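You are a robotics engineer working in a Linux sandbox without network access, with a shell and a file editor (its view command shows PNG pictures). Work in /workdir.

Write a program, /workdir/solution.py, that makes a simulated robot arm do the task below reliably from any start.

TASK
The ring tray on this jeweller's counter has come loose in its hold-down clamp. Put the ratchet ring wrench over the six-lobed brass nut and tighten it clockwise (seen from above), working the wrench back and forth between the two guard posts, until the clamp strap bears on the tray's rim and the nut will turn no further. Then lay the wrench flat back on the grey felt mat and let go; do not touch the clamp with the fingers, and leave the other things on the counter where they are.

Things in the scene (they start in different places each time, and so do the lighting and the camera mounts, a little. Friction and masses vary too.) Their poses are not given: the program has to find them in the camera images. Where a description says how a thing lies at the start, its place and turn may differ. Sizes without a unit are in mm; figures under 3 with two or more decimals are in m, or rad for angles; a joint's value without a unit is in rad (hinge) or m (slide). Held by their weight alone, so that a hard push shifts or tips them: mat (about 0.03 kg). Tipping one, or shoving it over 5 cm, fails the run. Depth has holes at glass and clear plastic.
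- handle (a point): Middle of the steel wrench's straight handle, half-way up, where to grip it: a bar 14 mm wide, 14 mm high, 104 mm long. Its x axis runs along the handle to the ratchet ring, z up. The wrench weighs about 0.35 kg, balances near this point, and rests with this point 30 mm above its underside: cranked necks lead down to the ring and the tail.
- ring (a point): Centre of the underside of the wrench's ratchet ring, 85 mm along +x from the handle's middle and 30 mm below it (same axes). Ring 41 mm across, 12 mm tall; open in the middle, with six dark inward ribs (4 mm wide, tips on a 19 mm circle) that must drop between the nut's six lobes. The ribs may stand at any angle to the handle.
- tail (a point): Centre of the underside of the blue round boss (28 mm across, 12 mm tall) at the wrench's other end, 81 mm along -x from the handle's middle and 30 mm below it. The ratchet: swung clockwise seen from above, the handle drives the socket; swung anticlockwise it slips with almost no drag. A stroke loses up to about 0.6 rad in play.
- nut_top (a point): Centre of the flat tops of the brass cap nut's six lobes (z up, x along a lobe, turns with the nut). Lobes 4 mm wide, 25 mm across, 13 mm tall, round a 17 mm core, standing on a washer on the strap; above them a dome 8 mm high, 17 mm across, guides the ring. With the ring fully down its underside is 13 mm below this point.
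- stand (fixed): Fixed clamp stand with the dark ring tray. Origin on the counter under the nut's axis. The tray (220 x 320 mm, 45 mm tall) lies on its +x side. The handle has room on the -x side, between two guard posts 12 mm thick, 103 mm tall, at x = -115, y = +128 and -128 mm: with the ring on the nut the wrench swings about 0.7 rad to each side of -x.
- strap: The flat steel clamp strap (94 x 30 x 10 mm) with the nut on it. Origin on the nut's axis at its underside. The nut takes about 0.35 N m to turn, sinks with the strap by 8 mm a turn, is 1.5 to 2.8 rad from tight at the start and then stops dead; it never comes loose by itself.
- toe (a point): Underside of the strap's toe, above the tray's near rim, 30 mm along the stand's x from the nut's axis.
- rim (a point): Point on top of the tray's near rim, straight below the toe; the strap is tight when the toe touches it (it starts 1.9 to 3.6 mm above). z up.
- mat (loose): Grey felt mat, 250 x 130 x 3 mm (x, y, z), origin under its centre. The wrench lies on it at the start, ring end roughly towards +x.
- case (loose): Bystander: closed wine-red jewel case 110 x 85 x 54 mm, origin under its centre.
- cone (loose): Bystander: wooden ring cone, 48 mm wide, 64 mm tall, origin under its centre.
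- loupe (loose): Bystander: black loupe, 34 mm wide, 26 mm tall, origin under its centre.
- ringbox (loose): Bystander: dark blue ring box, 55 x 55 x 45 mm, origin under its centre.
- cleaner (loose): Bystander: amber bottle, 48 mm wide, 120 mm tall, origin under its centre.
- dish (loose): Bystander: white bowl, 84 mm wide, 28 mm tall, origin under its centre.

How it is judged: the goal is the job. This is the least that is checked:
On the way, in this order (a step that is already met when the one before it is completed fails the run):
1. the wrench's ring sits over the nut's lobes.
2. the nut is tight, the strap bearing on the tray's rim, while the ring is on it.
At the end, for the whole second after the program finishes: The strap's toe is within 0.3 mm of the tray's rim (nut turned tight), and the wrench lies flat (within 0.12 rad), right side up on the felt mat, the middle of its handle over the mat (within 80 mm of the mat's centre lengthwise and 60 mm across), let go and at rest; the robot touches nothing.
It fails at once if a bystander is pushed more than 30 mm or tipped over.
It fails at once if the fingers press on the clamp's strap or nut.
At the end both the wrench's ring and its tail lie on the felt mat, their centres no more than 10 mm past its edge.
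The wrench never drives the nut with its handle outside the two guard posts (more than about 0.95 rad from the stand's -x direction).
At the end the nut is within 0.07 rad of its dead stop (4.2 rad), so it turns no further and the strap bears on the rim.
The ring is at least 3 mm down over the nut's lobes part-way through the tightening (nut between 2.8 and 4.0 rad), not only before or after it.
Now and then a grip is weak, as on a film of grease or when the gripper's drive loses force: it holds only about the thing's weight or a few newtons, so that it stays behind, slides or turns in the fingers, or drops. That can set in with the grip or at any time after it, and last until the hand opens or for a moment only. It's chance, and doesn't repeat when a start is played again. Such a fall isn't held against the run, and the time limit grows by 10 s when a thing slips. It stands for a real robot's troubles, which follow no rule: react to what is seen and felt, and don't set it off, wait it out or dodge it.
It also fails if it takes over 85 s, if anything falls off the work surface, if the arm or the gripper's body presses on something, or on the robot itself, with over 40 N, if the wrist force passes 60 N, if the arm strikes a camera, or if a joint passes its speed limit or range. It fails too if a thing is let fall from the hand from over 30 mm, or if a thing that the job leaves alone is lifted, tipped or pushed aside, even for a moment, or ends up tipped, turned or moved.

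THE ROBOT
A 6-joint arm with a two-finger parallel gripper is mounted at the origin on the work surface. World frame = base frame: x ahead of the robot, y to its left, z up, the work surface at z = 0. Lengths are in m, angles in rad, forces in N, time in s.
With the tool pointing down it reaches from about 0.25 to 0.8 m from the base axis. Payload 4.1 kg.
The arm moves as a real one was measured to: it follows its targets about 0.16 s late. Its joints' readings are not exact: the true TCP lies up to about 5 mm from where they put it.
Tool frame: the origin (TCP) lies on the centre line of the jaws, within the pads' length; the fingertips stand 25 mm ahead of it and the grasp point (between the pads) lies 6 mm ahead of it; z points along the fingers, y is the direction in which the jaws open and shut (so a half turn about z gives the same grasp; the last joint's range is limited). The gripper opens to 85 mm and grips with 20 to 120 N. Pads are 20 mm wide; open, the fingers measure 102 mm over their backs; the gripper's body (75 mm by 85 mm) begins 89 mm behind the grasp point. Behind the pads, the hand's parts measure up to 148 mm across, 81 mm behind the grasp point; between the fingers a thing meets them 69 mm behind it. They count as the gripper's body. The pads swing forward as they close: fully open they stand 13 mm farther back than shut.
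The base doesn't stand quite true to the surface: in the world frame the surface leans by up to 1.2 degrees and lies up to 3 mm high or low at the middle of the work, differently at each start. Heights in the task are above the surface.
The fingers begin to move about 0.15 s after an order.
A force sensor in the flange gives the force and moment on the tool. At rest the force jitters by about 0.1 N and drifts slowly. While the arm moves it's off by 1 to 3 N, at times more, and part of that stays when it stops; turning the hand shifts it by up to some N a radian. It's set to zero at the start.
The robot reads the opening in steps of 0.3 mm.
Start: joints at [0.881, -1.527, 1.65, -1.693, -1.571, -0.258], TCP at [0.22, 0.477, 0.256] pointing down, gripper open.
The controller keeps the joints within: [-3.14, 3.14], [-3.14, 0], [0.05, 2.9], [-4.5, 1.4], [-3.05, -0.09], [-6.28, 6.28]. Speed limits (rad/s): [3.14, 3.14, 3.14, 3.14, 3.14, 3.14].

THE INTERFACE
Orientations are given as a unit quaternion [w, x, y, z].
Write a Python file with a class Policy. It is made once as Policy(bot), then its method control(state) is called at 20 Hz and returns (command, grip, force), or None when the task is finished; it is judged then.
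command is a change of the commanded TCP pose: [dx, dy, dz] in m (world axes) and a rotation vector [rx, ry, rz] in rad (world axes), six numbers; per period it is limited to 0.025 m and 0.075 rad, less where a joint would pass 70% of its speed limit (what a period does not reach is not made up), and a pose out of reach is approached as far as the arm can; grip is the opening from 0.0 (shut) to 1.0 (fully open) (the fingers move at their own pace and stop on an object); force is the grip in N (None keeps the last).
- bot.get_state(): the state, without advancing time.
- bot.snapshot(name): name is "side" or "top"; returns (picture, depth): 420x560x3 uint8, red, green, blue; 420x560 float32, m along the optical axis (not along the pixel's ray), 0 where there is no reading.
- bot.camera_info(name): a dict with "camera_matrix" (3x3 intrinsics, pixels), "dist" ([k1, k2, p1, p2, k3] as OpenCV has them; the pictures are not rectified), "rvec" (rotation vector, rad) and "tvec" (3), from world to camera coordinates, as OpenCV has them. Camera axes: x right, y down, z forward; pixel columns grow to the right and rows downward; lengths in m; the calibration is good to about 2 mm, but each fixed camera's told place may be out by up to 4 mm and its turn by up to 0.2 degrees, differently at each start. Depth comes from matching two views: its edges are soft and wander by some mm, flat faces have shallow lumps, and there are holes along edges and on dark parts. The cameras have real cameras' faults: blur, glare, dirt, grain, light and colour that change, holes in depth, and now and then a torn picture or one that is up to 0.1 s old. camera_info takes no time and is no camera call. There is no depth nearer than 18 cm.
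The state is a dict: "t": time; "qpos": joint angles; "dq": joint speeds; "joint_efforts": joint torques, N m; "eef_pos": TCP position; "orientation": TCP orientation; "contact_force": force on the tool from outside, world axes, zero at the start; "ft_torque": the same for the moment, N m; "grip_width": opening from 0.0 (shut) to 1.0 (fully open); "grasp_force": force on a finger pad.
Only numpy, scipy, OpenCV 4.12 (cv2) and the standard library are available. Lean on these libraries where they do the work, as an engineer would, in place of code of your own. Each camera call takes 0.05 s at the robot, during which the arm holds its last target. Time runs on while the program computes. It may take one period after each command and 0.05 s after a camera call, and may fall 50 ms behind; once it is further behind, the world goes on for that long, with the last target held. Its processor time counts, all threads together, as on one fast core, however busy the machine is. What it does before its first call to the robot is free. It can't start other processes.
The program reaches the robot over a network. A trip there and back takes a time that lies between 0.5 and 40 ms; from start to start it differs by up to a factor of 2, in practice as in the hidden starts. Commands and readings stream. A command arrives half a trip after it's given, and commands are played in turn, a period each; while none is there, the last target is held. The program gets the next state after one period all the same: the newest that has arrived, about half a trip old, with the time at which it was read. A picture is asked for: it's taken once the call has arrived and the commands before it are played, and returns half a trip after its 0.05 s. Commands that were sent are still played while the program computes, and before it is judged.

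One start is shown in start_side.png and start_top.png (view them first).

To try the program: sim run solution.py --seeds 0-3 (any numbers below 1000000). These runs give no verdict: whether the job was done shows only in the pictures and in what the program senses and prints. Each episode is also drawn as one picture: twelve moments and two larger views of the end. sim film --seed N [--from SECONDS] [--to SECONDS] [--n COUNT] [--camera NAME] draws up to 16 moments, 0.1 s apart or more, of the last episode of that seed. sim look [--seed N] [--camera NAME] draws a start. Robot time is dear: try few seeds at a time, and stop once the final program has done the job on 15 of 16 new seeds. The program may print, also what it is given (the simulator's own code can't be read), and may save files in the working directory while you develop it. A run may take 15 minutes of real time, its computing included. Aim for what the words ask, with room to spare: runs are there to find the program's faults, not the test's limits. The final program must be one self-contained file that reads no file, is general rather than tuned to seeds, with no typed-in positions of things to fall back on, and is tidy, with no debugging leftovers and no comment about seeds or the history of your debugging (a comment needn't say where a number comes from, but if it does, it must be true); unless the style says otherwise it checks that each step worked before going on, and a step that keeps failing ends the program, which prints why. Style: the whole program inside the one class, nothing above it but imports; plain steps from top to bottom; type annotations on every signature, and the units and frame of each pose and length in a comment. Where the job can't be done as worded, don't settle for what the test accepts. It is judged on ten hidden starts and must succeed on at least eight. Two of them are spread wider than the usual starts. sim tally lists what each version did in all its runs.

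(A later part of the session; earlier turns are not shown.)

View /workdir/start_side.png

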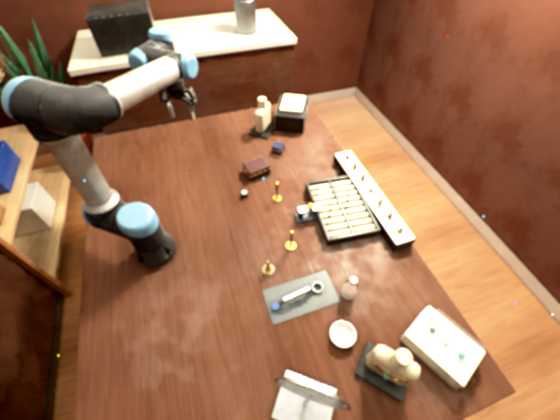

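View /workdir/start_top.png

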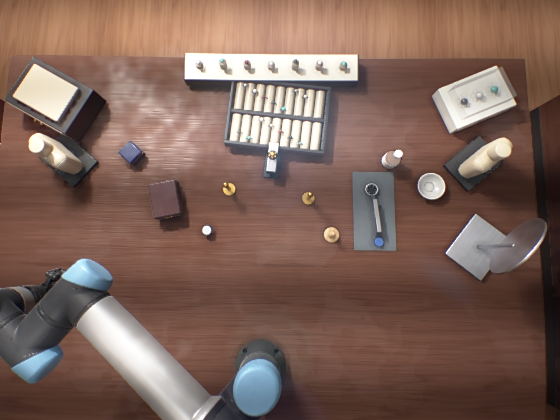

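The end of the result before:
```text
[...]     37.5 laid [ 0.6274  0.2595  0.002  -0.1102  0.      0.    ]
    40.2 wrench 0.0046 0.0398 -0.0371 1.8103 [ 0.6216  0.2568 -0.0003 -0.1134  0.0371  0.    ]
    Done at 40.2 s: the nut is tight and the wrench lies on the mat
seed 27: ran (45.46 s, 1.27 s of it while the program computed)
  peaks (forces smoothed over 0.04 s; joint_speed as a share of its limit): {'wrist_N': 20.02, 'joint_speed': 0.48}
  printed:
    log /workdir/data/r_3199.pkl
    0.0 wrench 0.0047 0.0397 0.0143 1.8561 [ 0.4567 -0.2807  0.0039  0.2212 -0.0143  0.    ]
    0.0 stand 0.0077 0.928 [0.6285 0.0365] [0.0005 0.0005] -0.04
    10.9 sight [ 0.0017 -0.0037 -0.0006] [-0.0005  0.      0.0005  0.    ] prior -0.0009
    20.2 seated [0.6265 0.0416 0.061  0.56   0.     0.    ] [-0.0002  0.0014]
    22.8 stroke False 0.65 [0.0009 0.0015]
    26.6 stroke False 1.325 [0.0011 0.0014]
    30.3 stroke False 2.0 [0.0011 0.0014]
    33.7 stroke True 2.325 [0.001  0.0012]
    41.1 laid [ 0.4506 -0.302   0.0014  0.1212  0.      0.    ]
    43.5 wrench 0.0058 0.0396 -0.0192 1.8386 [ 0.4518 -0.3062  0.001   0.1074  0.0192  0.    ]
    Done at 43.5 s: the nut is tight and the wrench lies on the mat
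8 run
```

```bash
cd /workdir; . ./mk.sh; mk t1.py seat_ring 2.6 9 0.19; mk t2.py bring_to_nut 0.9 0.5 0.19; mk t3.py lay_down 2.0 0.5 0.19; mk t4.py sight_ring 2.6 0.15 0.17;  mk t5.py seat_ring 0.0 0.5 0.19; mk t6.py tighten 1.6 9 0.19
i=1; for s in 30 31 32 33 34 35; do sim run t$i.py --seeds $s > o$i.txt; i=$((i+1)); done; cat o[1-6].txt | grep -v -E "held|mat \[|drawn|stand 0|stroke F"; sim tally | tail -7
```

```text
seed 30: ran (50.46 s, 1.54 s of it while the program computed)
  peaks (forces smoothed over 0.04 s; joint_speed as a share of its limit): {'wrist_N': 9.38, 'joint_speed': 0.48}
  printed:
    log /workdir/data/r_72938.pkl
    0.0 wrench 0.0059 0.0406 -0.0152 1.8312 [ 0.5764  0.3595  0.0023 -0.0301  0.0152  0.    ]
    10.1 sight [-0.0053 -0.002   0.0059] [ 0.0003  0.     -0.0003 -0.    ] prior 0.0052
    Setback at 15.2 s: the grip has gone weak
    17.2 wrench 0.0083 0.0715 0.374 1.7105 [ 0.5655 -0.0261  0.0681  0.4847 -0.374   0.    ]
    25.2 seated [ 0.5689 -0.0245  0.0626  0.64    0.      0.    ] [-0.0003  0.0004]
    38.7 stroke True 2.425 [0.0006 0.0003]
    45.9 laid [ 0.5855  0.355   0.0044 -0.1301  0.      0.    ]
    48.6 wrench 0.0058 0.0403 -0.0335 1.8675 [ 0.5813  0.3508  0.0005 -0.1197  0.0335  0.    ]
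    Done at 48.6 s: the nut is tight and the wrench lies on the mat
1 run
seed 31: ran (34.72 s, 4.34 s of it while the program computed)
  peaks (forces smoothed over 0.04 s; joint_speed as a share of its limit): {'wrist_N': 9.99, 'joint_speed': 0.48}
  printed:
    log /workdir/data/r_94694.pkl
    0.0 wrench 0.0035 0.0394 -0.0077 1.8395 [ 0.4976 -0.2788  0.0017  0.2969  0.0077  0.    ]
    Setback at 6.9 s: the grip has gone weak
    7.3 laid [ 0.4976 -0.2788  0.0031  0.2969  0.     -0.    ]
    9.8 wrench 0.0051 0.0388 -0.0211 1.8294 [ 0.4976 -0.279   0.      0.2836  0.0211  0.    ]
    18.9 sight [ 0.0024 -0.0001 -0.0016] [-0.0004  0.      0.0004 -0.    ] prior -0.0023
    Setback at 20.0 s: the grip has gone weak
    Setback at 20.6 s: the wrench is not in the fingers
    22.2 wrench 0.0085 0.0262 -0.2993 0.0 [ 0.4972 -0.1126 -0.0343 -2.9372  0.2993  0.    ]
    Setback at 22.2 s: the wrench is not to be seen
    24.8 wrench 0.0088 0.0269 -0.2942 0.0 [ 0.5004 -0.1125 -0.0331 -2.8727  0.2942  0.    ]
    Setback at 24.8 s: the wrench is not to be seen
    27.4 wrench 0.0088 0.0268 -0.2765 0.0 [ 0.4963 -0.1126 -0.032  -2.8474  0.2765  0.    ]
    Setback at 27.4 s: the wrench is not to be seen
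    29.9 wrench 0.0085 0.0276 -0.2775 0.0 [ 0.4994 -0.1126 -0.0313 -2.8376  0.2775  0.    ]
    Setback at 29.9 s: the wrench is not to be seen
    32.3 wrench 0.0087 0.0271 -0.2978 0.0 [ 0.4996 -0.1125 -0.0332 -2.906   0.2978  0.    ]
    Setback at 32.3 s: the wrench is not to be seen
    Giving up: the setbacks above keep recurring
1 run
seed 32: ran (47.68 s, 2.41 s of it while the program computed)
  peaks (forces smoothed over 0.04 s; joint_speed as a share of its limit): {'wrist_N': 13.27, 'joint_speed': 0.47}
  printed:
    log /workdir/data/r_1448.pkl
    0.0 wrench 0.0047 0.0406 0.0323 1.6677 [ 0.4857  0.308   0.0063 -0.1204 -0.0323  0.    ]
    10.5 sight [-0.0043  0.0052  0.004 ] [ 0.0003 -0.     -0.0003 -0.    ] prior 0.0049
    18.3 seated [ 0.5391 -0.0235  0.0595  0.52    0.      0.    ] [-0.0002  0.0007]
    28.0 stroke True 1.675 [0.0009 0.0007]
    Setback at 31.8 s: the grip has gone weak
    Setback at 32.4 s: the wrench is not in the fingers
    34.0 wrench 0.0051 0.0412 -0.0306 1.8611 [ 0.5074  0.1867  0.0016 -0.0812  0.0306  0.    ]
    43.2 laid [ 0.493   0.3336 -0.0004  0.0796  0.      0.    ]
    45.6 wrench 0.0053 0.0391 0.0301 1.715 [ 0.4906  0.336   0.0047  0.0837 -0.0301  0.    ]
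    Done at 45.6 s: the nut is tight and the wrench lies on the mat
1 run
seed 33: ran (60.49 s, 2.16 s of it while the program computed)
  peaks (forces smoothed over 0.04 s; joint_speed as a share of its limit): {'wrist_N': 15.36, 'joint_speed': 0.46}
  printed:
    log /workdir/data/r_37321.pkl
    0.0 wrench 0.0042 0.0394 0.001 1.8117 [ 0.5226 -0.3519  0.0025 -0.0656 -0.001   0.    ]
    Setback at 10.0 s: the grip has gone weak
    Setback at 10.2 s: the wrench is not in the fingers
    12.4 wrench 0.0053 0.0367 -0.0022 1.8097 [ 0.4366 -0.0278 -0.0005 -0.6828  0.0022  0.    ]
    Setback at 16.8 s: the grip has gone weak
    17.7 laid [ 0.4366 -0.0278 -0.0053 -0.6828  0.     -0.    ]
    20.4 wrench 0.0052 0.0371 0.0128 1.8261 [ 0.4345 -0.0307  0.0012 -0.698  -0.0128  0.    ]
    28.9 sight [-0.0038 -0.0003  0.0032] [ 0.0003  0.     -0.0003 -0.    ] prior 0.0028
    38.0 seated [0.6146 0.0186 0.0598 0.48   0.     0.    ] [0.0003 0.0014]
    48.4 stroke True 2.025 [0.0012 0.0011]
    55.9 laid [ 0.5328 -0.3411  0.002  -0.0156  0.      0.    ]
    58.5 wrench 0.0045 0.0404 -0.0039 1.7911 [ 0.5269 -0.3395  0.0031 -0.0242  0.0039  0.    ]
    Done at 58.5 s: the nut is tight and the wrench lies on the mat
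1 run
seed 34: ran (52.75 s, 1.97 s of it while the program computed)
  peaks (forces smoothed over 0.04 s; joint_speed as a share of its limit): {'wrist_N': 8.11, 'joint_speed': 0.48}
  printed:
    log /workdir/data/r_33605.pkl
    0.0 wrench 0.0037 0.0412 0.0062 1.812 [ 0.4371  0.3303  0.0047 -2.7242 -0.0062  0.    ]
    12.3 sight [-0.0029 -0.0035 -0.0047] [-0.0003  0.      0.0003 -0.    ] prior -0.004
    Setback at 15.3 s: the grip has gone weak
    Setback at 15.8 s: the wrench is not in the fingers
    17.3 wrench 0.0112 0.0766 0.3429 1.494 [ 0.5208 -0.0085  0.0704  0.6551 -0.3429  0.    ]
    28.2 seated [ 0.5253 -0.0014  0.0553  0.68    0.      0.    ] [-0.0005  0.0001]
    41.1 stroke True 2.375 [0.0001 0.0001]
    48.0 laid [0.5913 0.3654 0.011  0.1173 0.     0.    ]
    50.7 wrench 0.0053 0.0404 0.0295 1.7788 [ 0.5886  0.355   0.0059  0.0993 -0.0295  0.    ]
    Done at 50.7 s: the nut is tight and the wrench lies on the mat
1 run
seed 35: ran (60.1 s, 1.97 s of it while the program computed)
  peaks (forces smoothed over 0.04 s; joint_speed as a share of its limit): {'wrist_N': 15.39, 'joint_speed': 0.47}
  printed:
    log /workdir/data/r_96816.pkl
    0.0 wrench 0.0046 0.0409 -0.0043 1.7897 [ 0.3935  0.3604  0.0035 -2.9357  0.0043  0.    ]
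    11.8 sight [-0.0031 -0.0006 -0.0012] [-0.0001  0.      0.0001 -0.    ] prior -0.0032
    19.5 seated [ 0.5527 -0.1112  0.0606  0.52    0.      0.    ] [-0.0009 -0.0003]
    Setback at 21.5 s: the grip has gone weak
    23.6 wrench 0.0095 0.0614 0.4399 1.3479 [ 0.5487 -0.112   0.0641 -0.1541 -0.4399  0.    ]
    Setback at 27.4 s: the grip has gone weak
    29.5 wrench 0.0092 0.0708 0.361 1.7651 [ 0.5511 -0.1121  0.0662 -0.1672 -0.361   0.    ]
    37.8 seated [ 0.5522 -0.111   0.0597  0.52    0.      0.    ] [-0.0014 -0.0001]
    47.5 stroke True 2.2 [-0.0004 -0.0009]
    55.3 laid [ 0.552   0.3848  0.0032 -0.0441  0.      0.    ]
    58.0 wrench 0.0059 0.0413 -0.0325 1.8359 [ 0.5498  0.3832  0.0016 -0.0352  0.0325  0.    ]
    Done at 58.0 s: the nut is tight and the wrench lies on the mat
1 run
version 8, t1.py: 1 runs, on seeds 30; peak wrist force 9 N, highest fall 11 mm, largest shift of a thing to be left alone 0 mm
version 9, t2.py: 1 runs, on seeds 31; peak wrist force 10 N, highest fall 42 mm, largest shift of a thing to be left alone 0 mm
version 10, t3.py: 1 runs, on seeds 32; peak wrist force 13 N, highest fall 74 mm, largest shift of a thing to be left alone 0 mm
version 11, t4.py: 1 runs, on seeds 33; peak wrist force 15 N, highest fall 85 mm, largest shift of a thing to be left alone 0 mm
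version 12, t5.py: 1 runs, on seeds 34; peak wrist force 8 N, highest fall 14 mm, largest shift of a thing to be left alone 0 mm
version 13, t6.py: 1 runs, on seeds 35; peak wrist force 15 N, highest fall 2 mm, largest shift of a thing to be left alone 0 mm
The program as it stands hasn't run.
```

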